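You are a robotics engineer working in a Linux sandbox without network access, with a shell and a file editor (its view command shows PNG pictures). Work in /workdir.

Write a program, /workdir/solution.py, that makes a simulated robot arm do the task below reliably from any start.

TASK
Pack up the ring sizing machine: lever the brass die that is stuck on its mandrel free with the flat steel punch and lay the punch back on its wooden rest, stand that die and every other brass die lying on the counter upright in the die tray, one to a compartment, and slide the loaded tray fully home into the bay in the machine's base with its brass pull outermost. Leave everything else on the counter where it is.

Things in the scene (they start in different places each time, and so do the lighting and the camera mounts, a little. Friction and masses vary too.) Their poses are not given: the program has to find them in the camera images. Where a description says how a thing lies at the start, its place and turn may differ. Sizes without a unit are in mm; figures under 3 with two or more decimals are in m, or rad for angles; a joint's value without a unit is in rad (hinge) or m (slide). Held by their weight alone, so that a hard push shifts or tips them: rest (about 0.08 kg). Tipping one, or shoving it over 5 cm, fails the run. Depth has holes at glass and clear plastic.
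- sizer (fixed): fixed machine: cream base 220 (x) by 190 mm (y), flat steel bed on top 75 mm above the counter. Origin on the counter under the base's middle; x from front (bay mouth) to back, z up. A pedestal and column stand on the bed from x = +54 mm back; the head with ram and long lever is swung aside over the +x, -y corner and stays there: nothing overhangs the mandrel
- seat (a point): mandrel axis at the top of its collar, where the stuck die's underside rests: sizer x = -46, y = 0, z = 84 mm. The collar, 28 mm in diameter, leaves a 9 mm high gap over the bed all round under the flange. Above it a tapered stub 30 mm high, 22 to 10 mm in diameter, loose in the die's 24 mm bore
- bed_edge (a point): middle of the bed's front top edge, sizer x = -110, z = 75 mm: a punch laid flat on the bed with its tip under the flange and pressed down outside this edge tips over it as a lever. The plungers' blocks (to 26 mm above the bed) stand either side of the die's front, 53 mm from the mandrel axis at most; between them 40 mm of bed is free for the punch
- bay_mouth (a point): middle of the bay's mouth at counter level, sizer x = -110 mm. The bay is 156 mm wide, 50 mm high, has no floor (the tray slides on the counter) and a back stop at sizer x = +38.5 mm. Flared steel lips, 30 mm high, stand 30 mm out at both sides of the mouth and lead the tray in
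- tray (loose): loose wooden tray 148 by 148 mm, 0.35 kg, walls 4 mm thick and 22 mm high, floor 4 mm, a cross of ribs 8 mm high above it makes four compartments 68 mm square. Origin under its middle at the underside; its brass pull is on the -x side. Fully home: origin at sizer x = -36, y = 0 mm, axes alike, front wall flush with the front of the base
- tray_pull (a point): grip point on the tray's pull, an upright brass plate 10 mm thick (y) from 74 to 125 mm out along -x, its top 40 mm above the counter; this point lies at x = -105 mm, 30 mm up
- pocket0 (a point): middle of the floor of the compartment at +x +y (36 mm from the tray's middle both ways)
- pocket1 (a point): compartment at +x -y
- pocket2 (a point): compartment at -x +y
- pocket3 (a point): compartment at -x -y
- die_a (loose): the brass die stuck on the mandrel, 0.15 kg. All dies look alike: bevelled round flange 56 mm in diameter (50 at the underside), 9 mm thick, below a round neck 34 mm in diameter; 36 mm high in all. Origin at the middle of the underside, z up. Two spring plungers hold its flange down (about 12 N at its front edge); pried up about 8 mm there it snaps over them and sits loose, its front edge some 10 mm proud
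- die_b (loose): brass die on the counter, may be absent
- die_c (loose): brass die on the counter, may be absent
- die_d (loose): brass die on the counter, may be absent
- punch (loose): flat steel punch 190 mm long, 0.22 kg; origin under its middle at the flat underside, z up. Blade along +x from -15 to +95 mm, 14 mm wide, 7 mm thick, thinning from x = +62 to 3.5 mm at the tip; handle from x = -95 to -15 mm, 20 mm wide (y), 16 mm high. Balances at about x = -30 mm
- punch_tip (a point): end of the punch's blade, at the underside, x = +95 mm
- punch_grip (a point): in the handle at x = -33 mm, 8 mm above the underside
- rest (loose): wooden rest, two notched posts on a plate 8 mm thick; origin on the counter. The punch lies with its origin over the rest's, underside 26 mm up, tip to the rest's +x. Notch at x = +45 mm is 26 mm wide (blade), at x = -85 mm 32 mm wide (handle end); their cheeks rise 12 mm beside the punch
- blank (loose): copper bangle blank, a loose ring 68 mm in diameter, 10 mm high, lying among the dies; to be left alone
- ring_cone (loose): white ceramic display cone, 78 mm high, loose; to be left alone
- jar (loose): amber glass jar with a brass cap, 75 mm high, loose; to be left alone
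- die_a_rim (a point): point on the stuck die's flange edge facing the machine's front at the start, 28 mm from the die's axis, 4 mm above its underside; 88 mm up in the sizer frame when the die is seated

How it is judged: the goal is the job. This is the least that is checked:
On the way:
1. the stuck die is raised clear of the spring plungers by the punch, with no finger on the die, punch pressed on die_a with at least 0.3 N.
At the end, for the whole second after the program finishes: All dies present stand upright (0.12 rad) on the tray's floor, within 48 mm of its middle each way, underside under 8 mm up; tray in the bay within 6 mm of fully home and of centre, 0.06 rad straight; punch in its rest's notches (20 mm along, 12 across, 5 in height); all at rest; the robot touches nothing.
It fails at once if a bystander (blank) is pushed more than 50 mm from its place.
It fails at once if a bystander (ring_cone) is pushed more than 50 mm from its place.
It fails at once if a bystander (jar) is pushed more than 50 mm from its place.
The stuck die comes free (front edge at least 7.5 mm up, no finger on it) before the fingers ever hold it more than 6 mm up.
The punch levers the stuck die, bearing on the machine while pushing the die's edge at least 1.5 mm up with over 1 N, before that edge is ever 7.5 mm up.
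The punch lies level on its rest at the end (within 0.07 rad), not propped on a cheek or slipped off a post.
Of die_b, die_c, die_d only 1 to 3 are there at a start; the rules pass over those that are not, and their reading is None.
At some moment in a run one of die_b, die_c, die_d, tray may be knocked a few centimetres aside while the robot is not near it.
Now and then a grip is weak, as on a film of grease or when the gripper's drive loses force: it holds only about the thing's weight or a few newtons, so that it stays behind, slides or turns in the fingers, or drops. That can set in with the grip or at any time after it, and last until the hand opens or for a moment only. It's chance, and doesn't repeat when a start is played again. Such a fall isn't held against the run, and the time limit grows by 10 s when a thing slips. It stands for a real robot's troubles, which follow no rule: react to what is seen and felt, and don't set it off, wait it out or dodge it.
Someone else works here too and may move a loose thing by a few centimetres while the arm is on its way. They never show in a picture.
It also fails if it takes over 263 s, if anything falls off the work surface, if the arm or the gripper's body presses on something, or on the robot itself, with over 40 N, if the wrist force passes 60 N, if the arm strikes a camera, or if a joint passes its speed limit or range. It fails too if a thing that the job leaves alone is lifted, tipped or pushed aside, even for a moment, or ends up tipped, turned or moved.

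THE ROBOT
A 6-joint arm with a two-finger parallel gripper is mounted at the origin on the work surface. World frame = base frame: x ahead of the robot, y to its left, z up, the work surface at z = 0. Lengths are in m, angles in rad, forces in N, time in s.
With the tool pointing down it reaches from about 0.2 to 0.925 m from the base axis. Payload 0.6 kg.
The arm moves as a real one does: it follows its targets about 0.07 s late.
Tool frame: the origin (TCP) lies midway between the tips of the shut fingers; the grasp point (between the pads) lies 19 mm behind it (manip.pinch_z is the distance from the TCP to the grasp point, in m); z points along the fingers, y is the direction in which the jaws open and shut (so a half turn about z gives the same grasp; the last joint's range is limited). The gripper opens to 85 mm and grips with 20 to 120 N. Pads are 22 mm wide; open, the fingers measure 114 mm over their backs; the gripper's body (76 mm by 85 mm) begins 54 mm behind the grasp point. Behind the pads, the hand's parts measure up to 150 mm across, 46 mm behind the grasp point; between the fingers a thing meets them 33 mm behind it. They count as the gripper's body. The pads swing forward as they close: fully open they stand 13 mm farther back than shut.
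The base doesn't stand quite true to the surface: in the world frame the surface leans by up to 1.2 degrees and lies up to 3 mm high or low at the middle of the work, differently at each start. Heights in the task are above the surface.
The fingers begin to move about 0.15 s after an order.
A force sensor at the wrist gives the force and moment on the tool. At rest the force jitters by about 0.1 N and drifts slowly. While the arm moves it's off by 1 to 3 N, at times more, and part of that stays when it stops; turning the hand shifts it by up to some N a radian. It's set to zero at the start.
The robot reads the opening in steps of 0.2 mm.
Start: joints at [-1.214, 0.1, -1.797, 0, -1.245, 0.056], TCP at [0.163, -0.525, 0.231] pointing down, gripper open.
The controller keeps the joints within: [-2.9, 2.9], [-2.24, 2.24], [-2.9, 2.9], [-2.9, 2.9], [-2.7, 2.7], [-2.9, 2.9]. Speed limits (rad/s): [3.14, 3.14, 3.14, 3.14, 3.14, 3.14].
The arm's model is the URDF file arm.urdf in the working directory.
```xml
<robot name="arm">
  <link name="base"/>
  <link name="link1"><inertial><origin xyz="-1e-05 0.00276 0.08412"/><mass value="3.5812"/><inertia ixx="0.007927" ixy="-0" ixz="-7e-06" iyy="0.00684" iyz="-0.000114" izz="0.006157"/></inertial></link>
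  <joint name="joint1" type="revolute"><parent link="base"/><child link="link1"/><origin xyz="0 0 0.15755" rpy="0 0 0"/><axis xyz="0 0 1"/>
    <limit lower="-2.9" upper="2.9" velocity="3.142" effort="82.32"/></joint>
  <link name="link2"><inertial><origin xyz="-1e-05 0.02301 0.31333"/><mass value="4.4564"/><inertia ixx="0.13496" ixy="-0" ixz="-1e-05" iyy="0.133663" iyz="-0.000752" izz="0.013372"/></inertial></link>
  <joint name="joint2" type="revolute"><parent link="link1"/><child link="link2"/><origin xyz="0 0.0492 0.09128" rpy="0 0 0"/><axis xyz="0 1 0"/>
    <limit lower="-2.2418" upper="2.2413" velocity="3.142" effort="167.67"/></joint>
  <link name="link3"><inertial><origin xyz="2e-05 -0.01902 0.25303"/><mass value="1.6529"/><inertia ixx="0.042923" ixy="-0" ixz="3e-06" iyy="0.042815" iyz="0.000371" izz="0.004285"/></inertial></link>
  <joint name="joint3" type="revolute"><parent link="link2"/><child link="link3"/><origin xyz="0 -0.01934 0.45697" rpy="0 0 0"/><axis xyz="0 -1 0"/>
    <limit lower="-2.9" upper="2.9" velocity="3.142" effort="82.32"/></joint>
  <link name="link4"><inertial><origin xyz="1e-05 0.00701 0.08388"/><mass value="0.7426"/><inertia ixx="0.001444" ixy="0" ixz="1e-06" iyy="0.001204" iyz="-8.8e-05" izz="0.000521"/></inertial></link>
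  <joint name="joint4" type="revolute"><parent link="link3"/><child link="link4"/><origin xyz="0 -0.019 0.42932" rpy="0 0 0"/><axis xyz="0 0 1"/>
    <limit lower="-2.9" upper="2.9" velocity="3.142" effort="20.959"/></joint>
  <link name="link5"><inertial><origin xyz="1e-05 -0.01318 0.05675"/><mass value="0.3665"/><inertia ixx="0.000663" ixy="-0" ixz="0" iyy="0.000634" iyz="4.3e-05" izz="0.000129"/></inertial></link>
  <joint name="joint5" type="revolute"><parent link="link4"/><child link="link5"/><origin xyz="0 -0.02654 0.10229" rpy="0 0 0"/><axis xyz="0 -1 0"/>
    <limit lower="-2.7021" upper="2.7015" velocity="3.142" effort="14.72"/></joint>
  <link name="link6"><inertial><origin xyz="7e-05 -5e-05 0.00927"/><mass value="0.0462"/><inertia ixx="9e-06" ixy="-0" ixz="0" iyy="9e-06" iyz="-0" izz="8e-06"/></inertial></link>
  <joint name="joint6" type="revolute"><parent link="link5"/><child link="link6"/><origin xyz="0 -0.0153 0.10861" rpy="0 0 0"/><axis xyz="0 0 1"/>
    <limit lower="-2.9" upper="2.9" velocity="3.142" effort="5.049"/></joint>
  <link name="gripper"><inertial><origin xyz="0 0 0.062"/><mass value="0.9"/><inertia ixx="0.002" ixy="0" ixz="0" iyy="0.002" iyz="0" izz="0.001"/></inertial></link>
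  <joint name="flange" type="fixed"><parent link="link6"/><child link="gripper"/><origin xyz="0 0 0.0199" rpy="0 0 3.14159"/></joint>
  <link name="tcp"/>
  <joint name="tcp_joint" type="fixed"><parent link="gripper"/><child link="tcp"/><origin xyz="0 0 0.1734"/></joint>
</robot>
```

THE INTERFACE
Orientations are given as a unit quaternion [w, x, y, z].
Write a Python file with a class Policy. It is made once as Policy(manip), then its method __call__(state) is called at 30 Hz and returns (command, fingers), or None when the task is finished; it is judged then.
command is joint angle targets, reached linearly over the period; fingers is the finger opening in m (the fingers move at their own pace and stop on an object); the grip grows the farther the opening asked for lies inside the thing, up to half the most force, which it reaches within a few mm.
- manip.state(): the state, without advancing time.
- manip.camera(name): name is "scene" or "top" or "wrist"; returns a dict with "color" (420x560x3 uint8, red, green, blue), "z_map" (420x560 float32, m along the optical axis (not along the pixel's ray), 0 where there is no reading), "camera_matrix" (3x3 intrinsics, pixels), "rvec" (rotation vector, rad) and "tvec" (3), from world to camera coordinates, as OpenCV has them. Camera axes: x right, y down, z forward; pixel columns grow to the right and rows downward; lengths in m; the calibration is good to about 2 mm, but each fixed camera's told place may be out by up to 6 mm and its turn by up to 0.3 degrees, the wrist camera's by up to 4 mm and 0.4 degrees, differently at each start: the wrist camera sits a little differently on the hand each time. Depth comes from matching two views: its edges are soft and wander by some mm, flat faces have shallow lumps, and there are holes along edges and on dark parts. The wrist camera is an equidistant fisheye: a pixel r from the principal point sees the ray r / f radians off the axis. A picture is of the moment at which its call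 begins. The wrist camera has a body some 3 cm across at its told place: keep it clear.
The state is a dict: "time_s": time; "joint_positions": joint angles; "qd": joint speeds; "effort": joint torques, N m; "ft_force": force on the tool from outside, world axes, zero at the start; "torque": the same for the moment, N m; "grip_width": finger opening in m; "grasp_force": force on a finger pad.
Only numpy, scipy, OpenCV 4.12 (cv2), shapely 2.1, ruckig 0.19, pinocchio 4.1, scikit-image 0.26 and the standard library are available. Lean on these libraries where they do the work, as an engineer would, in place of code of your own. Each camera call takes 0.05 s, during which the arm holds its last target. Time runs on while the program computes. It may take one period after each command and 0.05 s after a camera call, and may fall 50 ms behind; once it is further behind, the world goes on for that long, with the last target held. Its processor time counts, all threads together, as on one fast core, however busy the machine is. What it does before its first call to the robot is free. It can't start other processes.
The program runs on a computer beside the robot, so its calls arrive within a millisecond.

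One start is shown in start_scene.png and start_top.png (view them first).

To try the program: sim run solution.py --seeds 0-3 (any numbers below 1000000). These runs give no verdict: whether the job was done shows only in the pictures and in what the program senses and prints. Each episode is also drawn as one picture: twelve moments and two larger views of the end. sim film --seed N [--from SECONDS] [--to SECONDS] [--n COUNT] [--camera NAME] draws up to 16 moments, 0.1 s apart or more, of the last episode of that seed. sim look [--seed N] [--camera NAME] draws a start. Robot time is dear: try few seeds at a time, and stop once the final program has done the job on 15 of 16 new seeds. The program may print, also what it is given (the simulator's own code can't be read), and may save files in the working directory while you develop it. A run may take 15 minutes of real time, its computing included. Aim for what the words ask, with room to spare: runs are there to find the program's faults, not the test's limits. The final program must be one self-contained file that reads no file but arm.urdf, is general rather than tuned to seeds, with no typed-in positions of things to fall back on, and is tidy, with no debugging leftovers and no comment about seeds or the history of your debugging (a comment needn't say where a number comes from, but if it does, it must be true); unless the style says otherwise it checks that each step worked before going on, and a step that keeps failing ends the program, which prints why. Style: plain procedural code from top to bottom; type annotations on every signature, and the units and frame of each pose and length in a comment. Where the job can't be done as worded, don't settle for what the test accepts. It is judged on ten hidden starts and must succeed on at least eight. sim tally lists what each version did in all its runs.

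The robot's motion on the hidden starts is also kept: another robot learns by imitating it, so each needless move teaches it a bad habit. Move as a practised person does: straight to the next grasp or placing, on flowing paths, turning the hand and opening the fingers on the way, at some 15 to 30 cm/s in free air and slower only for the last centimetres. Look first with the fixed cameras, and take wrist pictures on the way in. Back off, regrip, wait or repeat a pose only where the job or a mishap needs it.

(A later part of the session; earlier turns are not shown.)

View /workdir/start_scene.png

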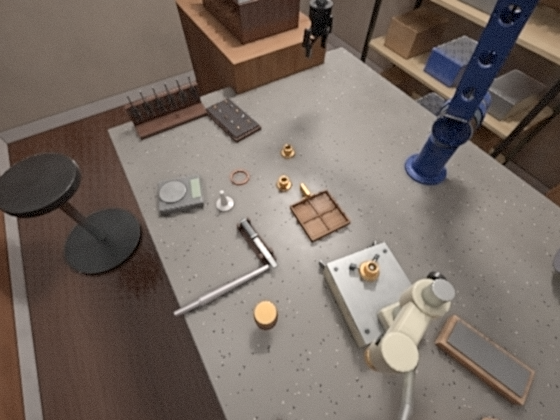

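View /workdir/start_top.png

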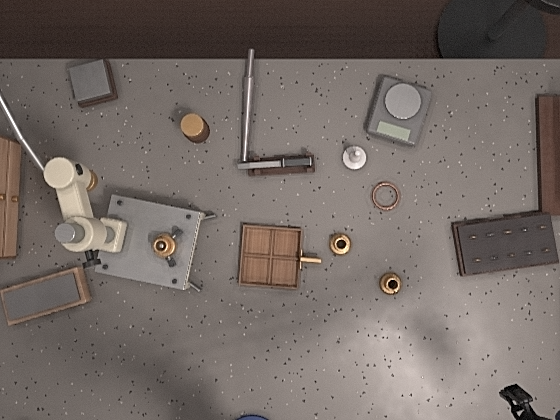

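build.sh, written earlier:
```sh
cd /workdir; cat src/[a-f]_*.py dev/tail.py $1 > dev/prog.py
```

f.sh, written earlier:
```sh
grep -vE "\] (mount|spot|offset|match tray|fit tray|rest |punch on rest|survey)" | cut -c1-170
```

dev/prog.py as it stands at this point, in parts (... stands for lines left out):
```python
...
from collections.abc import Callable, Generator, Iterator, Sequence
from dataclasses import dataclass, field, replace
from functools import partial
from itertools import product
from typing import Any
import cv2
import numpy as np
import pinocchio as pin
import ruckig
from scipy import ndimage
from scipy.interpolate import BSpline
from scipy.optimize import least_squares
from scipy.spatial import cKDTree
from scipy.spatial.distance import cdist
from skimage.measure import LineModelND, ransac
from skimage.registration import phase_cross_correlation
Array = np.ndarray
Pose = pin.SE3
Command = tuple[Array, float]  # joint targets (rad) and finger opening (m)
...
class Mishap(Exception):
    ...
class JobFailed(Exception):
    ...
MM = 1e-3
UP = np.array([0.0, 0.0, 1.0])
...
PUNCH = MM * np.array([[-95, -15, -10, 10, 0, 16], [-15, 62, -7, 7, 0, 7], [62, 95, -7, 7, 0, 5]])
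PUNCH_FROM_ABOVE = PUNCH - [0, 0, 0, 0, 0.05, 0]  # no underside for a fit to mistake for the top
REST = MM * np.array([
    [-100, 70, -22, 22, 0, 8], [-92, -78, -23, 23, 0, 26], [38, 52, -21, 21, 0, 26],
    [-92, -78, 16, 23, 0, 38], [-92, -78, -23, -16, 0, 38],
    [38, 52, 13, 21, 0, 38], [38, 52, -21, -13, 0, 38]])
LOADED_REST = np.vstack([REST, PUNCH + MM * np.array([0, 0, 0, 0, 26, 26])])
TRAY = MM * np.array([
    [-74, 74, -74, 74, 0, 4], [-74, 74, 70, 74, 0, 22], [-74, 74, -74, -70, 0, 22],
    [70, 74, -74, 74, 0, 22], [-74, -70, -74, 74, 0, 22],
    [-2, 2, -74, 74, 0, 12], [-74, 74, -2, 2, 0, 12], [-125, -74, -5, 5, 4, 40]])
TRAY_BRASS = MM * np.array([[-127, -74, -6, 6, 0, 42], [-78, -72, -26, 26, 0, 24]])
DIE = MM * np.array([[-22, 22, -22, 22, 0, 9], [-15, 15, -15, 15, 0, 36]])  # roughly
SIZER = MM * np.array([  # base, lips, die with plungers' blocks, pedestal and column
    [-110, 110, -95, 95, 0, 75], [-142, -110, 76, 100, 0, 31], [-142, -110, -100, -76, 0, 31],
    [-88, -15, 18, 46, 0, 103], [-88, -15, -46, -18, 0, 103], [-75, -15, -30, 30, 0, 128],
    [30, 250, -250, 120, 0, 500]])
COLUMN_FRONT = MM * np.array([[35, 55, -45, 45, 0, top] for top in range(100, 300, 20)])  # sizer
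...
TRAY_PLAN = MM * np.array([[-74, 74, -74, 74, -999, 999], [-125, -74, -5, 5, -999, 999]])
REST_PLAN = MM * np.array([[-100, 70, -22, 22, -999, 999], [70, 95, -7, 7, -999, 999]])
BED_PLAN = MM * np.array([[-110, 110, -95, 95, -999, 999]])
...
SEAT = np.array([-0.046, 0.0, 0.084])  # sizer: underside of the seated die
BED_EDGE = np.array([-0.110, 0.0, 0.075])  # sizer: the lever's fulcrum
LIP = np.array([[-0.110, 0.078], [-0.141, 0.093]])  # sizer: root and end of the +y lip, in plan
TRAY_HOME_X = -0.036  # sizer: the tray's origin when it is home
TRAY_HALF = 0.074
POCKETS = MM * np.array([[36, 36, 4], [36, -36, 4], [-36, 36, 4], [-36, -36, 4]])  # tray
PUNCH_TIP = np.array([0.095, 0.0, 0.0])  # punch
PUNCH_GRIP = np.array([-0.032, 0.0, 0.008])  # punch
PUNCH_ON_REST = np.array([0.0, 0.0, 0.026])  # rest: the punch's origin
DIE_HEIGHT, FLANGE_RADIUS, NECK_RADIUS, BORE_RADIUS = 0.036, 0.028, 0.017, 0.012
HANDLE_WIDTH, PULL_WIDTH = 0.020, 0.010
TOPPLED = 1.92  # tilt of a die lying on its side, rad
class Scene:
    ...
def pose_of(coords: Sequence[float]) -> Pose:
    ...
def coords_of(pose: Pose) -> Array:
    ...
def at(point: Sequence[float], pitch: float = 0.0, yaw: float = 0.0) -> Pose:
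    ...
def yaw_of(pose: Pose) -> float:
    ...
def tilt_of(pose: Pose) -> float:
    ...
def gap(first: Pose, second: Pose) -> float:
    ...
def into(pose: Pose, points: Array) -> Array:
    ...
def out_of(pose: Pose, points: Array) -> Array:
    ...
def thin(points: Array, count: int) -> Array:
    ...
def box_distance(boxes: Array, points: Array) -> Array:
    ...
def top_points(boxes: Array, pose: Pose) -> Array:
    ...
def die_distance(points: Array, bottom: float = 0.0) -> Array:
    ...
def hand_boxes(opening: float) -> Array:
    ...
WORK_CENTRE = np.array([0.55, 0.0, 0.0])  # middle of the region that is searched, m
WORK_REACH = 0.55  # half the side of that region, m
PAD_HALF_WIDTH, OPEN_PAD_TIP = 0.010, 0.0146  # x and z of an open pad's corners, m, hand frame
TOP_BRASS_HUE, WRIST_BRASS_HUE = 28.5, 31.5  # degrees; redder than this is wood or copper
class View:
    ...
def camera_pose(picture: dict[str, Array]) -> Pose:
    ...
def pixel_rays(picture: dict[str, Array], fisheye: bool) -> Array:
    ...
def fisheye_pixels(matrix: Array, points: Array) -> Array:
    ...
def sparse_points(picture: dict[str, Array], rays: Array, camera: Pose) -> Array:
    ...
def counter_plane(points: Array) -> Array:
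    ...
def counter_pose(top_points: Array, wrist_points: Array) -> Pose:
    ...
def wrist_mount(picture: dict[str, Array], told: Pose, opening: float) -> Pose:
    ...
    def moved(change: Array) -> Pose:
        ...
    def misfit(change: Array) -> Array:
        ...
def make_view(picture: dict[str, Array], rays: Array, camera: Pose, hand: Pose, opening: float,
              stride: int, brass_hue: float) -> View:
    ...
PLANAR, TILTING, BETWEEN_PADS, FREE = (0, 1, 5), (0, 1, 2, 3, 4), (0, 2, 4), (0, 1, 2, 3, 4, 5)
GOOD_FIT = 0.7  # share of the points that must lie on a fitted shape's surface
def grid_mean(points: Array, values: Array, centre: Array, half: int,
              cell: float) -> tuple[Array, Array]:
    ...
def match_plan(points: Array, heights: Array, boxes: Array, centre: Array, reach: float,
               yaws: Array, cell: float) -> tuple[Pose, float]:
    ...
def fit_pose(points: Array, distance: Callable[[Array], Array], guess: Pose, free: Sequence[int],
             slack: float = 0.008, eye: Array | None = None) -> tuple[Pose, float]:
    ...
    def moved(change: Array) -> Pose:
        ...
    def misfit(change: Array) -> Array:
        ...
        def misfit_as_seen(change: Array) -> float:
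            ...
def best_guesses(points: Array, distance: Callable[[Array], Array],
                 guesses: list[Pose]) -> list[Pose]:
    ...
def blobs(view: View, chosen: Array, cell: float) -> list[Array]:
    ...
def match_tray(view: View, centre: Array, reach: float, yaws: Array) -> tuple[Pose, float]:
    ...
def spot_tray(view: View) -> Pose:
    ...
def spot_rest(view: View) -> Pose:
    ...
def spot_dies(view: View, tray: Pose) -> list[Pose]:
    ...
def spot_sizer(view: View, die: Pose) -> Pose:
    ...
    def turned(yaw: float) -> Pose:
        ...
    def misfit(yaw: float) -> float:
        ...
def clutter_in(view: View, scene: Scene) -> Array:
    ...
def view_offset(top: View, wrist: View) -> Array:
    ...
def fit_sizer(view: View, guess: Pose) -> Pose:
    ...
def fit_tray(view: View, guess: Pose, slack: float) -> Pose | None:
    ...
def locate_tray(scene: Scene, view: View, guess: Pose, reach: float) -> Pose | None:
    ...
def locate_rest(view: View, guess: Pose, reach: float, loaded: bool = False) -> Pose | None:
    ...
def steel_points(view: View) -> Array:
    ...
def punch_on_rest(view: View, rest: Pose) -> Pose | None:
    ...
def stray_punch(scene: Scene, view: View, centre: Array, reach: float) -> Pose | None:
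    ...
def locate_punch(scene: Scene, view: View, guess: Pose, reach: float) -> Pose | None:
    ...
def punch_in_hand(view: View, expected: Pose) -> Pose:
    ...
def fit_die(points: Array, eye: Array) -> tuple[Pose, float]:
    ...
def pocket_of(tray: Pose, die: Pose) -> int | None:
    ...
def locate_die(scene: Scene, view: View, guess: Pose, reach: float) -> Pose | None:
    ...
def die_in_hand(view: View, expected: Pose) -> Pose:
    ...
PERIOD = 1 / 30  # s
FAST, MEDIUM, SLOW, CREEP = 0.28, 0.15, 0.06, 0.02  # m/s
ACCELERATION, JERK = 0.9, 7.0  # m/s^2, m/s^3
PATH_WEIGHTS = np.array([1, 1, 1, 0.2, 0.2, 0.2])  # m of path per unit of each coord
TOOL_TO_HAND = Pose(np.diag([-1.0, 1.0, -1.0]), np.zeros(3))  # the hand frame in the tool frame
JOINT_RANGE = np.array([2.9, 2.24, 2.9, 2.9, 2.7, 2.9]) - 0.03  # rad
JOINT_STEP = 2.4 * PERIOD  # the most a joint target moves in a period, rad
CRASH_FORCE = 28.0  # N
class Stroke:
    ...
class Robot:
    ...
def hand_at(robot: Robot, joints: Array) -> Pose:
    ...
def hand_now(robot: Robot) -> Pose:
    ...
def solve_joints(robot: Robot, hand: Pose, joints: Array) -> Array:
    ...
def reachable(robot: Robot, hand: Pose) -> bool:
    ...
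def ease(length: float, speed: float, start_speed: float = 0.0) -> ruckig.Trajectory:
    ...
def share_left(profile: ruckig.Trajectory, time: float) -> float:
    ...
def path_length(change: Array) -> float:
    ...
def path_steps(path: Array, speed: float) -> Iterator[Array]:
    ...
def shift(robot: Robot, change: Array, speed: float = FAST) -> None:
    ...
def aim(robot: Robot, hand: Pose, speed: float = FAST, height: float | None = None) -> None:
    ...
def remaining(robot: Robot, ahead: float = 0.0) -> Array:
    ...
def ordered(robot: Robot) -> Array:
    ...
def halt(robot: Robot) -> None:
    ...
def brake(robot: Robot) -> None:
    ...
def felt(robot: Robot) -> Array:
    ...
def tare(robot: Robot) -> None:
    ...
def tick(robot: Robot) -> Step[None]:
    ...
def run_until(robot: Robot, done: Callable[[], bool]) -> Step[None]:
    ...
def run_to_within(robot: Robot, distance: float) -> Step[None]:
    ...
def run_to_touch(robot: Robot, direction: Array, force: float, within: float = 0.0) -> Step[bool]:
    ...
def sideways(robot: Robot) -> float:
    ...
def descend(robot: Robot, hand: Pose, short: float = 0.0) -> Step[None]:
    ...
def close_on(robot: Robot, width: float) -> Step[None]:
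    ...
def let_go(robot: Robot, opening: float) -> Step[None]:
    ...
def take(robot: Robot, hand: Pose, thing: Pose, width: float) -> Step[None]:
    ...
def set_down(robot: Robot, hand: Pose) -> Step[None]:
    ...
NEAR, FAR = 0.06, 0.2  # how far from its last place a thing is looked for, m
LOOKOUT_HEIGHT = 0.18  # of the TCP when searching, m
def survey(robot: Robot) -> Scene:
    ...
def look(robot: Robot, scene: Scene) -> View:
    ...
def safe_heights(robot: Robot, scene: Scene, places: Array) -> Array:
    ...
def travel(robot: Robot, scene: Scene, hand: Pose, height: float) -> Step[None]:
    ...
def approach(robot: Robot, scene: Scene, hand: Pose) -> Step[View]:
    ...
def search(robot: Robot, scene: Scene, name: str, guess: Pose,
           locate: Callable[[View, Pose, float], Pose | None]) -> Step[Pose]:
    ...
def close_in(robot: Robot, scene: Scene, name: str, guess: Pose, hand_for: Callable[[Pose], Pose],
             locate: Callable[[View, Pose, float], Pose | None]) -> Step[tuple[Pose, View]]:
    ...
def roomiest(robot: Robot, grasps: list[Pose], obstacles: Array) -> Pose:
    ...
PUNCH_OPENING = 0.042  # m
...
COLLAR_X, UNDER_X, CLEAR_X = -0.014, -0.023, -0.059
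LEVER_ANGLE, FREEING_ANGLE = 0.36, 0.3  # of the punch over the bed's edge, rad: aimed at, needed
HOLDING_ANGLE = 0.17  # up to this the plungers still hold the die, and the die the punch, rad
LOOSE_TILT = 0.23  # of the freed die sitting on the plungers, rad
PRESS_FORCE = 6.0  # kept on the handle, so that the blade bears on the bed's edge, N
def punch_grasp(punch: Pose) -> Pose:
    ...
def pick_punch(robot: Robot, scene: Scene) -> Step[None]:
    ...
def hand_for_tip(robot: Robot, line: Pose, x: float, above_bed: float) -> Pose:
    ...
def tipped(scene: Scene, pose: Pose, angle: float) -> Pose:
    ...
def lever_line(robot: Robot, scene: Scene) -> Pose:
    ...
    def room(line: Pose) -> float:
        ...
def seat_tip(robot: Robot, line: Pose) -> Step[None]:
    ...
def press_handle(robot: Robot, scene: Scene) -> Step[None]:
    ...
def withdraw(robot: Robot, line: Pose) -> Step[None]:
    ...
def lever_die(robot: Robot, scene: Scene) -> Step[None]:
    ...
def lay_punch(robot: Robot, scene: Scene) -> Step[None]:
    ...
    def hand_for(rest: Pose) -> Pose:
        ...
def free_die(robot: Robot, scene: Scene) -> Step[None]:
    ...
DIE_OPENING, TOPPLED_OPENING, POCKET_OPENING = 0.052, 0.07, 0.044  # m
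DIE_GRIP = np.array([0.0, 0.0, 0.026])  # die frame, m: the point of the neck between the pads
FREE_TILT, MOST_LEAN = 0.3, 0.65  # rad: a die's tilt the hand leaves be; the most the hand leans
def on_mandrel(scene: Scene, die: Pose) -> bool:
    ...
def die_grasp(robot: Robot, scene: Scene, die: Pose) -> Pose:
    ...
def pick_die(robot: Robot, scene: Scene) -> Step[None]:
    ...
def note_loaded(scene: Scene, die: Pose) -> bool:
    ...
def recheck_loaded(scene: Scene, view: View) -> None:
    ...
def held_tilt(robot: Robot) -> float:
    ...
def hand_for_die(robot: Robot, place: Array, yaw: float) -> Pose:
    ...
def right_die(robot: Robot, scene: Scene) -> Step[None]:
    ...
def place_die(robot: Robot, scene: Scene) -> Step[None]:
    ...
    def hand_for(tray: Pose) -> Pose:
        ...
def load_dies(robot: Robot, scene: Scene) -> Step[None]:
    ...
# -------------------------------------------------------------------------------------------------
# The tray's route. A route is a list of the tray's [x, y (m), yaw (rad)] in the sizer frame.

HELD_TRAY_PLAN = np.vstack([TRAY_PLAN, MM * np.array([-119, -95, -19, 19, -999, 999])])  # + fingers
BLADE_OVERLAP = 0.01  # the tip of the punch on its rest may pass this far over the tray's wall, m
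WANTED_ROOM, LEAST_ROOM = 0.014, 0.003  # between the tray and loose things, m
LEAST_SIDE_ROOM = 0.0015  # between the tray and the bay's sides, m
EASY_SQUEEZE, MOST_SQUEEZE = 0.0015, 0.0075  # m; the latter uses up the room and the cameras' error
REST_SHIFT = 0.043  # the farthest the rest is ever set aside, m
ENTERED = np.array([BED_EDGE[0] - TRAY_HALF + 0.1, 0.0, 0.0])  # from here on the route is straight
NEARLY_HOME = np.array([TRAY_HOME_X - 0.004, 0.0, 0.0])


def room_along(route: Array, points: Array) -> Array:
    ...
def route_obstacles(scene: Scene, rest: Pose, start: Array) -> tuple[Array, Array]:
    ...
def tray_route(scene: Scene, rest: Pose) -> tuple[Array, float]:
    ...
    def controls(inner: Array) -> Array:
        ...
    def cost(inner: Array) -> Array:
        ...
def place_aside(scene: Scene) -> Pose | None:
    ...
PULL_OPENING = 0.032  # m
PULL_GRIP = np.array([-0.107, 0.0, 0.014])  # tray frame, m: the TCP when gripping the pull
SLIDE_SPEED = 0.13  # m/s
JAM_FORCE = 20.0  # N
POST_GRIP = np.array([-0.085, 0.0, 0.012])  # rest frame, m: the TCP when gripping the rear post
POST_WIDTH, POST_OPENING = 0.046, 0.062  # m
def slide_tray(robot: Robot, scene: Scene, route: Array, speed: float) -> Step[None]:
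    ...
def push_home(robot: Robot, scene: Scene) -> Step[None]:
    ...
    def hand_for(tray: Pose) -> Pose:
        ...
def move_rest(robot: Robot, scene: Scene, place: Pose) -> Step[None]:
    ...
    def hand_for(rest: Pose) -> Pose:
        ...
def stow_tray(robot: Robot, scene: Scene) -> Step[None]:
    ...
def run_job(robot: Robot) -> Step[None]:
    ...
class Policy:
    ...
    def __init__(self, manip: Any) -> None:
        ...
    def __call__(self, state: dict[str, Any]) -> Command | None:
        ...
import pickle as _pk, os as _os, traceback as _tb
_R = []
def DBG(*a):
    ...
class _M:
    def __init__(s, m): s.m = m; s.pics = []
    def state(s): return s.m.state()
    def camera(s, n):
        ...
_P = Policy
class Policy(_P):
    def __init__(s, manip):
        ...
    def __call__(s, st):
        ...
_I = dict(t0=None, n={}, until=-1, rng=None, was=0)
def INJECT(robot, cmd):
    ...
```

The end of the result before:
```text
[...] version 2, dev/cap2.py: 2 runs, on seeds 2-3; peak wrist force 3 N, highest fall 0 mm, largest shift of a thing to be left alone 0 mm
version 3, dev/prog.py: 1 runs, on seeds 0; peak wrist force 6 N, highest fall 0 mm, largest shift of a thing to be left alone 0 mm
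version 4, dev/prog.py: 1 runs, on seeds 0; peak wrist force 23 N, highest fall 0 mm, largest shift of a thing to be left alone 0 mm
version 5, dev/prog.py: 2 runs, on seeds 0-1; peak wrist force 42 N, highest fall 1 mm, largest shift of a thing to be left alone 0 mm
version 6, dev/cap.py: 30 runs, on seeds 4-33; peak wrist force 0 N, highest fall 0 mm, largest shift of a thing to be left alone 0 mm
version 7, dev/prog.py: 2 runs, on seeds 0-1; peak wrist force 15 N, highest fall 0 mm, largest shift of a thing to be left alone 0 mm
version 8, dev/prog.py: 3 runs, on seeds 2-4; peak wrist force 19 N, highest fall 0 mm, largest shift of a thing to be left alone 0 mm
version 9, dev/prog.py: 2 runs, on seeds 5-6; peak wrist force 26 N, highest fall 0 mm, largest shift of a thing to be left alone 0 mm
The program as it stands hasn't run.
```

```bash
cd /workdir && sh dev/build.sh && sim run dev/prog.py --seeds 5,7,8 | tee dev/last.txt | sh dev/f.sh
```

```text
seed 5: ran (30.54 s, 0.33 s of it while the program computed)
  peaks (forces smoothed over 0.04 s; joint_speed as a share of its limit): {'wrist_N': 11.24, 'joint_speed': 0.3}
  printed:
    [5.44] punch in hand 0.9984 1834 [1.6 1.3 0.1]
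    [6.79] collar True [-10.2227  -0.0248   1.8647]
    [7.09] bed True [-10.3916  -0.5349  -0.922 ]
    [8.99] punch in hand 1.0 1877 [-1.8  0.5 -9.3]
    [8.99] levered 0.3681 -16.2873 [-0.1461 -2.1557  5.5287]
    [10.88] punch in hand 1.0 1892 [ 0.1 -0.8 11.5]
    [11.86] set down 0.0345
    [13.91] die 968 0.9556 [592.2 255.2  87.1] tilt 0.2353 off 0.0032
    [13.91] sizer 250 0.816 [1.2 1.9] -0.0106
    [13.91] loose [ 0.2331 -0.0024  0.9724] [-44.9449  -0.0308  87.1291]
    [16.76] die in hand 0.9601 1804 [  0.2   0.8 -12.1]
    [18.11] set down 0.2441
    [18.31] die 1570 0.9834 [618.2 -95.9   4. ] tilt 0.009 off 0.0008
    [19.56] die 927 0.9569 [ 554.2 -297.7    0.1] tilt 0.0043 off 0.0013
    [21.77] die in hand 0.9789 1609 [ 0.   0.7 -5.1]
    [22.79] set down 0.0057
    [22.99] die 1360 0.9735 [ 546.9 -101.1    3.9] tilt 0.0142 off 0.0006
    [22.99] die 664 0.9563 [618.2 -96.7   4.2] tilt 0.0081 off 0.0005
    [22.99] route [-0.3599 -0.0435  0.2372] sides 0.0037 loose 0.0322 squeeze 0.0
    [24.82] route [-0.3595 -0.0443  0.2352] sides 0.0037 loose 0.0316 squeeze 0.0
    [28.29] home True [-11.0205  -1.3814  -1.6639] [-35.3911  -0.5421  -0.4762]
    [28.49] tray error 0.3051
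    done: 2 dies are in the tray and the tray is home
    data/run_81870.pkl
seed 7: ran (29.72 s, 0.85 s of it while the program computed)
  peaks (forces smoothed over 0.04 s; joint_speed as a share of its limit): {'wrist_N': 10.7, 'joint_speed': 0.28}
  printed:
    [4.94] punch in hand 0.9969 1928 [-0.3  1.7 -0.7]
    [6.26] collar True [-10.7653  -0.021    1.9212]
    [6.49] bed True [-10.9277  -0.5694   0.3949]
    [8.36] punch in hand 0.9985 1960 [-0.2 -0.2 -5.6]
    [8.36] levered 0.3628 -15.2033 [-0.0052 -1.9599  5.1224]
    [10.14] punch in hand 1.0 1934 [-0.1  0.1  8.7]
    [11.06] set down 1.1774
    [13.24] die 1079 0.9203 [658.9 217.7  87.8] tilt 0.2323 off 0.0058
    [13.24] sizer 235 0.8468 [ 2.  -4.8] 0.0098
    [13.24] loose [ 0.2301 -0.0087  0.9731] [-44.5224   0.2674  87.7834]
    [16.12] die in hand 0.9705 1928 [ 0.2  1.  -6.9]
    [17.38] set down 1.5462
    [17.57] die 1825 0.9819 [ 518.1 -114.4    4.5] tilt 0.01 off 0.0005
    [18.96] die 982 0.9603 [ 399.8 -330.6    0.2] tilt 0.0036 off 0.0038
    [21.24] die in hand 0.9784 1802 [-0.2  1.6 -0.3]
    [22.46] set down -3.5617
    [22.66] die 1596 0.9787 [ 448.9 -124.5    4.3] tilt 0.0069 off 0.0011
    [24.01] die 990 0.9667 [ 484.4 -360.6    0.3] tilt 0.0043 off 0.0006
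    [26.66] die in hand 0.9771 1743 [-0.1  1.8  3.4]
    [27.57] set down 1.0199
    [27.77] die 1631 0.9816 [439.9 -54.4   4.3] tilt 0.011 off 0.0011
    [27.77] die 788 0.953 [ 448.1 -125.5    4.2] tilt 0.0144 off 0.0006
    [27.77] die 731 0.9795 [ 518.4 -116.1    4.3] tilt 0.0037 off 0.001
    [27.77] route [-0.3642  0.1472  0.2251] sides -0.0166 loose -0.0069 squeeze 0.028
    [27.77] route [-0.3642  0.1472  0.2251] sides -0.0024 loose -0.0011 squeeze 0.008
    [27.77] route [-0.3642  0.1472  0.2251] sides -0.0024 loose 0.0001 squeeze 0.0068
    [27.77] route [-0.3642  0.1472  0.2251] sides -0.0027 loose -0.0001 squeeze 0.0073
    [27.77] route [-0.3642  0.1472  0.2251] sides -0.0026 loose 0.0 squeeze 0.0071
    [27.77] route [-0.3642  0.1472  0.2251] sides -0.0031 loose 0.0016 squeeze 0.0061
    [27.77] route [-0.3642  0.1472  0.2251] sides -0.0029 loose 0.0001 squeeze 0.0072
    [27.77] route [-0.3642  0.1472  0.2251] sides -0.0021 loose -0.0011 squeeze 0.0076
    [27.77] route [-0.3642  0.1472  0.2251] sides -0.0027 loose 0.0003 squeeze 0.0068
    [27.77] route [-0.3642  0.1472  0.2251] sides -0.0025 loose 0.0003 squeeze 0.0067
    [27.77] route [-0.3642  0.1472  0.2251] sides -0.0027 loose 0.0003 squeeze 0.0068
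    [27.77] route [-0.3642  0.1472  0.2251] sides -0.0025 loose 0.0003 squeeze 0.0067
    [27.77] route [-0.3642  0.1472  0.2251] sides -0.0025 loose 0.0 squeeze 0.007
    [27.77] route [-0.3642  0.1472  0.2251] sides -0.0024 loose 0.0001 squeeze 0.0068
    stopped: the tray's way to the bay is blocked, and setting the punch's rest aside by up to 43 mm would not clear it
    data/run_86734.pkl
seed 8: ran (36.01 s, 0.39 s of it while the program computed)
  peaks (forces smoothed over 0.04 s; joint_speed as a share of its limit): {'wrist_N': 11.44, 'joint_speed': 0.27}; upsets: ['tray was moved 16 mm at 2.3 s', 'tray knock
  printed:
    [4.65] punch in hand 0.9969 1938 [ 0.2  1.2 -1.1]
    [5.80] collar True [-13.7921  -0.0125   1.933 ]
    [6.10] bed True [-14.019   -0.431   -0.6462]
    [8.00] punch in hand 0.9952 1863 [  0.8  -0.1 -25.5]
    [8.00] levered 0.3852 -17.4287 [ 0.9223 -1.491   6.0349]
    [9.62] punch in hand 0.9969 1941 [-0.9 -0.  26.8]
    [10.60] set down 0.4564
    [12.45] die 1073 0.9459 [533.  126.1  87.5] tilt 0.2237 off 0.001
    [12.45] sizer 288 0.8646 [-0.4  0.6] -0.0073
    [12.45] loose [0.2217 0.0071 0.9751] [-44.9714  -0.1159  87.5244]
    [15.10] die in hand 0.9665 1877 [ 0.1  0.6 -2.2]
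    [16.42] set down 0.6303
    [16.62] die 1917 0.9828 [ 415.2 -129.4    3.9] tilt 0.0097 off 0.0008
    [18.17] die 1004 0.9721 [ 582.6 -371.9    0.2] tilt 0.0031 off 0.0011
    [20.55] die in hand 0.9773 1853 [-0.1  1.5  1.4]
    [21.83] set down 0.446
    [22.03] die 1670 0.9796 [ 487.6 -119.8    4.2] tilt 0.0066 off 0.0016
    [22.03] die 393 0.9517 [ 418.1 -101.6    4. ] tilt 0.0133 off 0.0054
    [22.03] route [-0.2462  0.064  -0.2903] sides -0.0009 loose 0.0007 squeeze 0.0047
    [22.03] route [-0.2462  0.064  -0.2903] sides -0.001 loose 0.0007 squeeze 0.0048
    [22.03] route [-0.2462  0.064  -0.2903] sides 0.0033 loose 0.0096 squeeze 0.0
    the punch's rest bars the tray's way; setting it aside for the moment
    [27.46] route [-0.2462  0.0637 -0.2911] sides 0.0033 loose 0.0094 squeeze 0.0
    [30.46] home True [-10.6371  -1.8139  -2.3792] [-35.4398  -0.7721   0.5602]
    [30.66] tray error -0.0991
    done: 2 dies are in the tray and the tray is home
    data/run_116006.pkl
seed 5 drawn, picture: /workdir/pics/film_48_5.png
seed 7 drawn, picture: /workdir/pics/film_48_7.png
seed 8 drawn, picture: /workdir/pics/film_48_8.png
3 run
```

View /workdir/pics/film_48_7.png

View /workdir/pics/film_48_8.png

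```bash
cd /workdir && grep upsets dev/last.txt; cat dev/t8.py dev/rp.py; sim look --seed 7 --camera top; sim look --seed 9 --camera top
```

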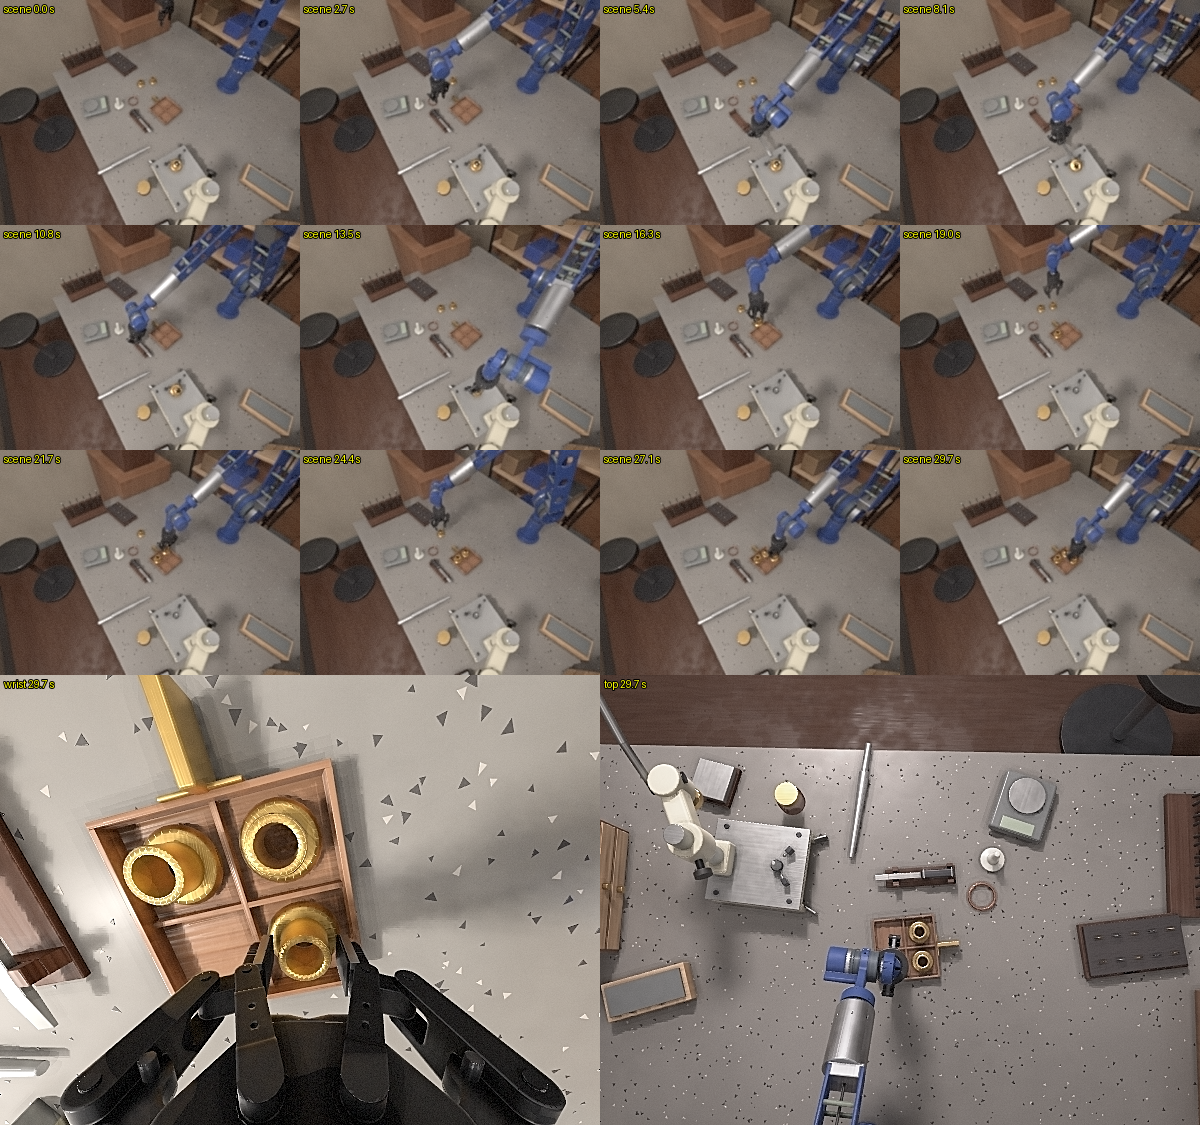

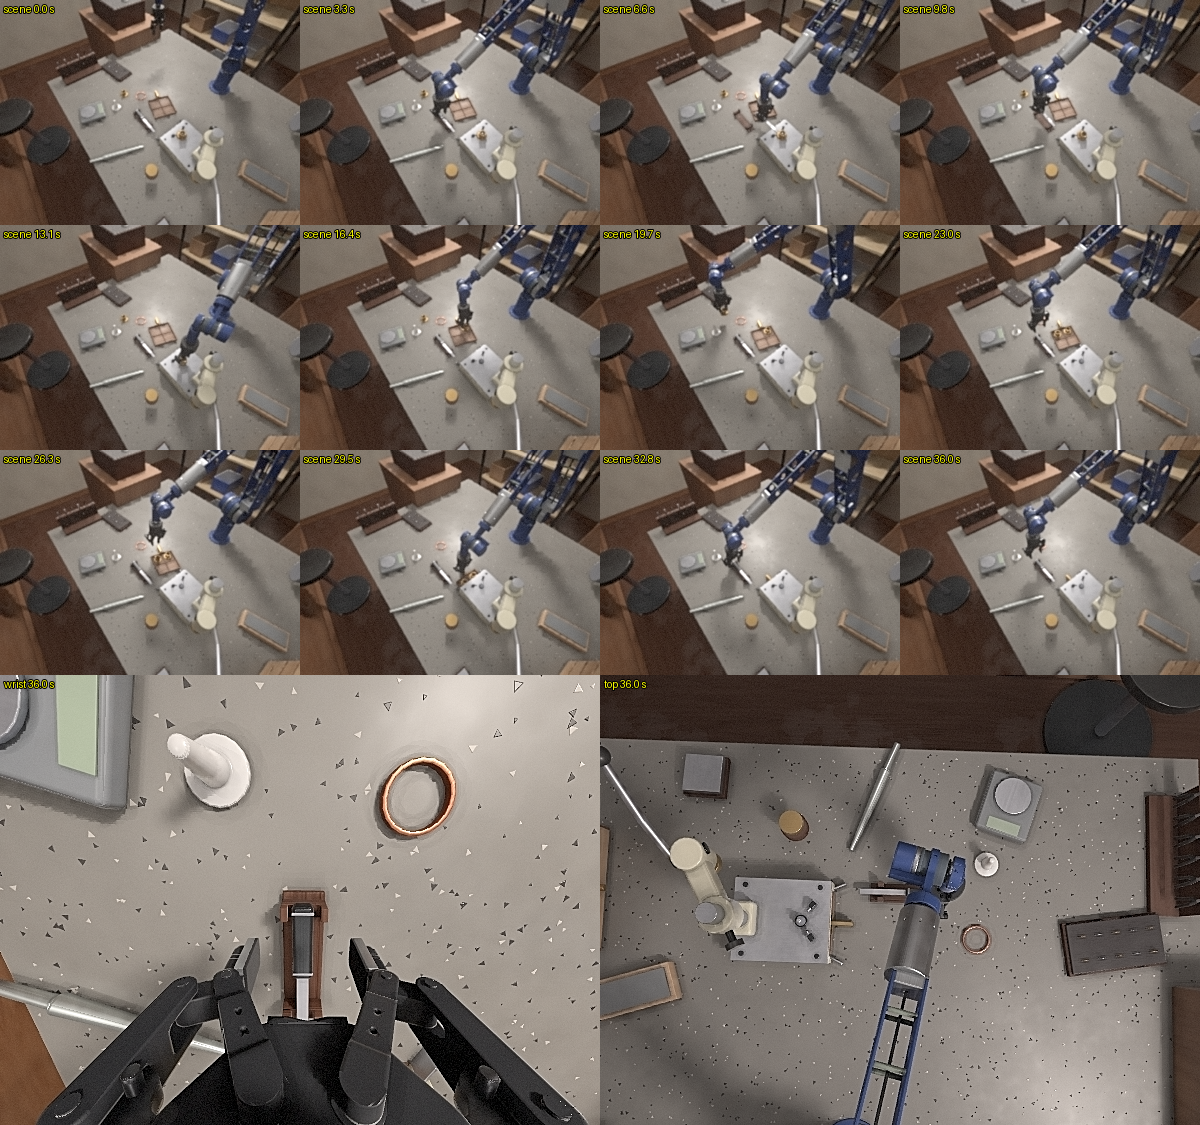

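```text
  peaks (forces smoothed over 0.04 s; joint_speed as a share of its limit): {'wrist_N': 11.44, 'joint_speed': 0.27}; upsets: ['tray was moved 16 mm at 2.3 s', 'tray knocked at 17.7 s']
exec(open('dev/rp.py').read())
S=pickle.load(open('data/scenes.pkl','rb'));S={k:Scene(**v) for k,v in S.items()}
r,sc,V,P,log=load('data/run_67231.pkl');sc.sizer=fit_sizer(V(7),sc.sizer);S['1']=sc
r.grip=punch_grasp(sc.punch).actInv(sc.punch)
L=[]
for k,sc in S.items():
    print(k,'lever',round(yaw_of(sc.sizer.actInv(lever_line(r,sc))),2),end='')
    rest=sc.rest;route,sq=T(tray_route,sc,rest)
    if sq>EASY_SQUEEZE:
        try: rest=T(place_aside,sc) or rest;route=tray_route(sc,rest)[0]
        except JobFailed as e: print(e);route=np.zeros((0,3))
    im=np.full((400,500,3),255,np.uint8);px=lambda p:np.c_[60-into(sc.sizer,p)[:,0]*750-50,200+into(sc.sizer,p)[:,1]*750].astype(np.int32)
    def dr(p,col):
        for x,y in px(p): cv2.circle(im,(int(x),int(y)),1,col,-1)
    dr(sc.clutter,(0,0,0));dr(out_of(sc.sizer,np.c_[route_obstacles(sc,rest,ENTERED)[0],np.zeros(50)]),(255,0,0));dr(top_points(LOADED_REST,rest),(0,0,255))
    for x,y,a in route[::11]:
        cv2.polylines(im,[px(out_of(sc.sizer*at([x,y,0],yaw=a),MM*np.array([[74,74,0],[74,-74,0],[-74,-74,0],[-74,74,0]])))],True,(0,150,0),1,cv2.LINE_AA)
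    if len(route):cv2.polylines(im,[px(np.array([out_of(sc.sizer*at([x,y,0],yaw=a),PULL_GRIP) for x,y,a in route]))],False,(255,0,255),2,cv2.LINE_AA)
    cv2.putText(im,k,(5,20),0,.7,(0,0,0),2)
    if k in '1 4 7 8 9 13 15 18 26 29 22 12'.split():L.append(im)
cv2.imwrite('dev/a.png',np.vstack([np.hstack(L[i:i+4]) for i in range(0,12,4)]))
import sys,pickle,time,glob
import numpy as np
exec(''.join(open(f).read() for f in sorted(glob.glob('src/[a-f]_*.py'))))
cv2.setNumThreads(1)
np.set_printoptions(precision=4, suppress=True, linewidth=170)
def DBG(*a): print('    ',*[round(float(x), 4) if isinstance(x, float) else x for x in a])
class FM:
    def __init__(s,P): s.P=P;s.i=0
    def state(s): return s.P[s.i]['state']
    def camera(s,n): s.i+=1;return s.P[s.i-1]
def load(f):
    P,log=pickle.load(open(f,'rb'))[:2];m=FM(P);p=Policy(m);r=p.robot;r.state=P[0]['state'];sc=survey(r)
    def V(i): m.i=i;r.state=P[i]['state'];return look(r,sc)
    v=V(2);sc.punch=locate_punch(sc,v,sc.punch,NEAR)
    return r,sc,V,P,log
def T(f,*a):
    t=time.process_time();r=f(*a);print(getattr(f,'__name__',''),f'{(time.process_time()-t)*1e3:.0f}ms');return r
picture: /workdir/pics/look_39.png
picture: /workdir/pics/look_40.png
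```

```bash
cd /workdir && cat > dev/t11.py <<'E'
exec(open('dev/rp.py').read())
r,sc,V,P,log=load('data/run_86734.pkl')
print(len(P),[round(p['state']['time_s'],1) for p in P])
Vs={i:V(i) for i in range(2,len(P))}
sc.sizer=fit_sizer(Vs[7],sc.sizer)
L=[]
def px(p):
    q=into(sc.sizer,p);return np.c_[(-q[:,0]-0.08)*2000,(q[:,1]+0.14)*2000].astype(int)
for i in (3,4,5,7):
    v=Vs[i];im=np.full((560,400,3),255,np.uint8)
    p=v.points[v.points[:,2]>0.005]
    for (x,y),z in zip(px(p),p[:,2]): cv2.circle(im,(int(x),int(y)),1,(0,int(min(255,z*5000)),255),-1)
    for x,y in px(sc.clutter): cv2.circle(im,(int(x),int(y)),1,(0,0,0),-1)
    s=route_obstacles(sc,sc.rest,ENTERED)[0]
    for x,y in px(out_of(sc.sizer,np.c_[s,np.zeros(len(s))])): cv2.circle(im,(int(x),int(y)),2,(255,0,0),-1)
    cv2.line(im,(0,132),(400,132),(0,160,0),1)
    L.append(im)
cv2.imwrite('dev/a.png',np.hstack(L))
E
python dev/t11.py | tail -5
```

View /workdir/dev/a.png

```text
     offset [-0.6  1.2  0. ]
     rest 0.7819 0.9424 [-1.2  0.6] 0.0091
     punch on rest 0.9876 [ 0.5 -0.2  0.3] 0.0001 0.0024
16 [0.0, 0.1, 2.9, 4.9, 8.4, 10.1, 11.3, 13.2, 16.1, 17.6, 19.0, 21.2, 22.7, 24.0, 26.7, 27.8]
     sizer 235 0.8468 [ 2.  -4.8] 0.0098
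```

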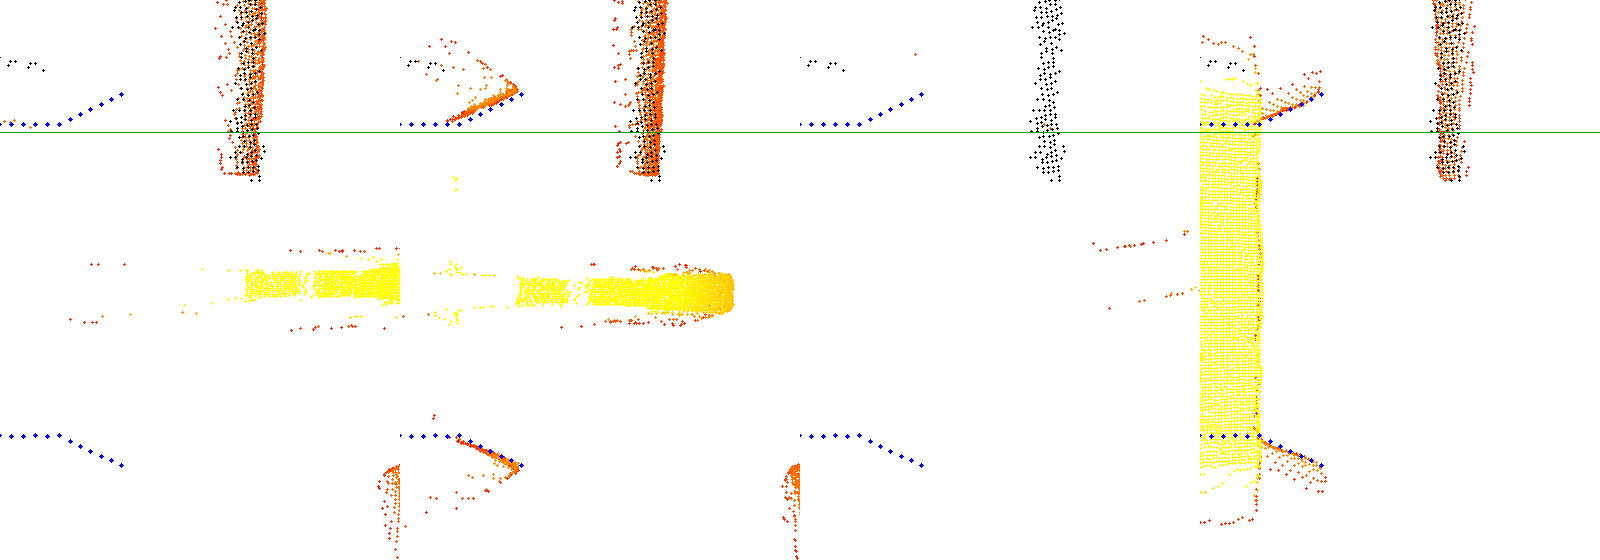

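```bash
cd /workdir && python - <<'E'
exec(open('dev/ed.py').read())
sub('e','0.0015, 0.0075','0.0015, 0.0085')
E
sh dev/build.sh && sim run dev/prog.py --seeds 7 | tee dev/last.txt | sh dev/f.sh | tail -22; head -3 dev/last.txt; sim tally | tail -3
```

```text
    tray: it caught on something
    [44.66] route [-0.2433  0.0691 -0.6108] sides -0.0023 loose -0.001 squeeze 0.0078
    [44.66] route [-0.2433  0.0691 -0.6108] sides -0.0022 loose -0.0011 squeeze 0.0077
    [44.66] route [-0.2433  0.0691 -0.6108] sides -0.0027 loose -0.0002 squeeze 0.0075
    [44.66] route [-0.2433  0.0691 -0.6108] sides -0.0023 loose -0.0006 squeeze 0.0073
    [44.66] route [-0.2433  0.0691 -0.6108] sides -0.0026 loose 0.0003 squeeze 0.0067
    [44.66] route [-0.2433  0.0691 -0.6108] sides -0.0018 loose -0.002 squeeze 0.0083
    [44.66] route [-0.2433  0.0691 -0.6108] sides -0.0035 loose 0.0011 squeeze 0.0068
    [44.66] route [-0.2433  0.0691 -0.6108] sides -0.0024 loose -0.0006 squeeze 0.0076
    [44.66] route [-0.2433  0.0691 -0.6108] sides -0.0023 loose -0.0009 squeeze 0.0077
    [44.66] route [-0.2433  0.0691 -0.6108] sides -0.0029 loose 0.0007 squeeze 0.0067
    [44.66] route [-0.2433  0.0691 -0.6108] sides -0.0023 loose -0.0009 squeeze 0.0077
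    [44.66] route [-0.2433  0.0691 -0.6108] sides -0.0029 loose -0.0001 squeeze 0.0075
    [44.66] route [-0.2433  0.0691 -0.6108] sides -0.0023 loose -0.0009 squeeze 0.0077
    [44.66] route [-0.2433  0.0691 -0.6108] sides -0.0018 loose -0.0016 squeeze 0.0079
    [47.38] route [-0.2433  0.0692 -0.6138] sides -0.0022 loose -0.0013 squeeze 0.008
    [47.38] route [-0.2433  0.0692 -0.6138] sides -0.0021 loose -0.0015 squeeze 0.0081
    tray: it caught on something
    stopped: the tray could not be slid home
    data/run_86734.pkl
seed 7 drawn, picture: /workdir/pics/film_49_7.png
1 run
seed 7: ran (51.89 s, 5.54 s of it while the program computed)
  peaks (forces smoothed over 0.04 s; joint_speed as a share of its limit): {'wrist_N': 20.88, 'joint_speed': 0.28}
  printed:
version 10, dev/prog.py: 3 runs, on seeds 5,7-8; peak wrist force 11 N, highest fall 0 mm, largest shift of a thing to be left alone 0 mm
version 11, dev/prog.py: 1 runs, on seeds 7; peak wrist force 21 N, highest fall 0 mm, largest shift of a thing to be left alone 0 mm
The program as it stands hasn't run.
```

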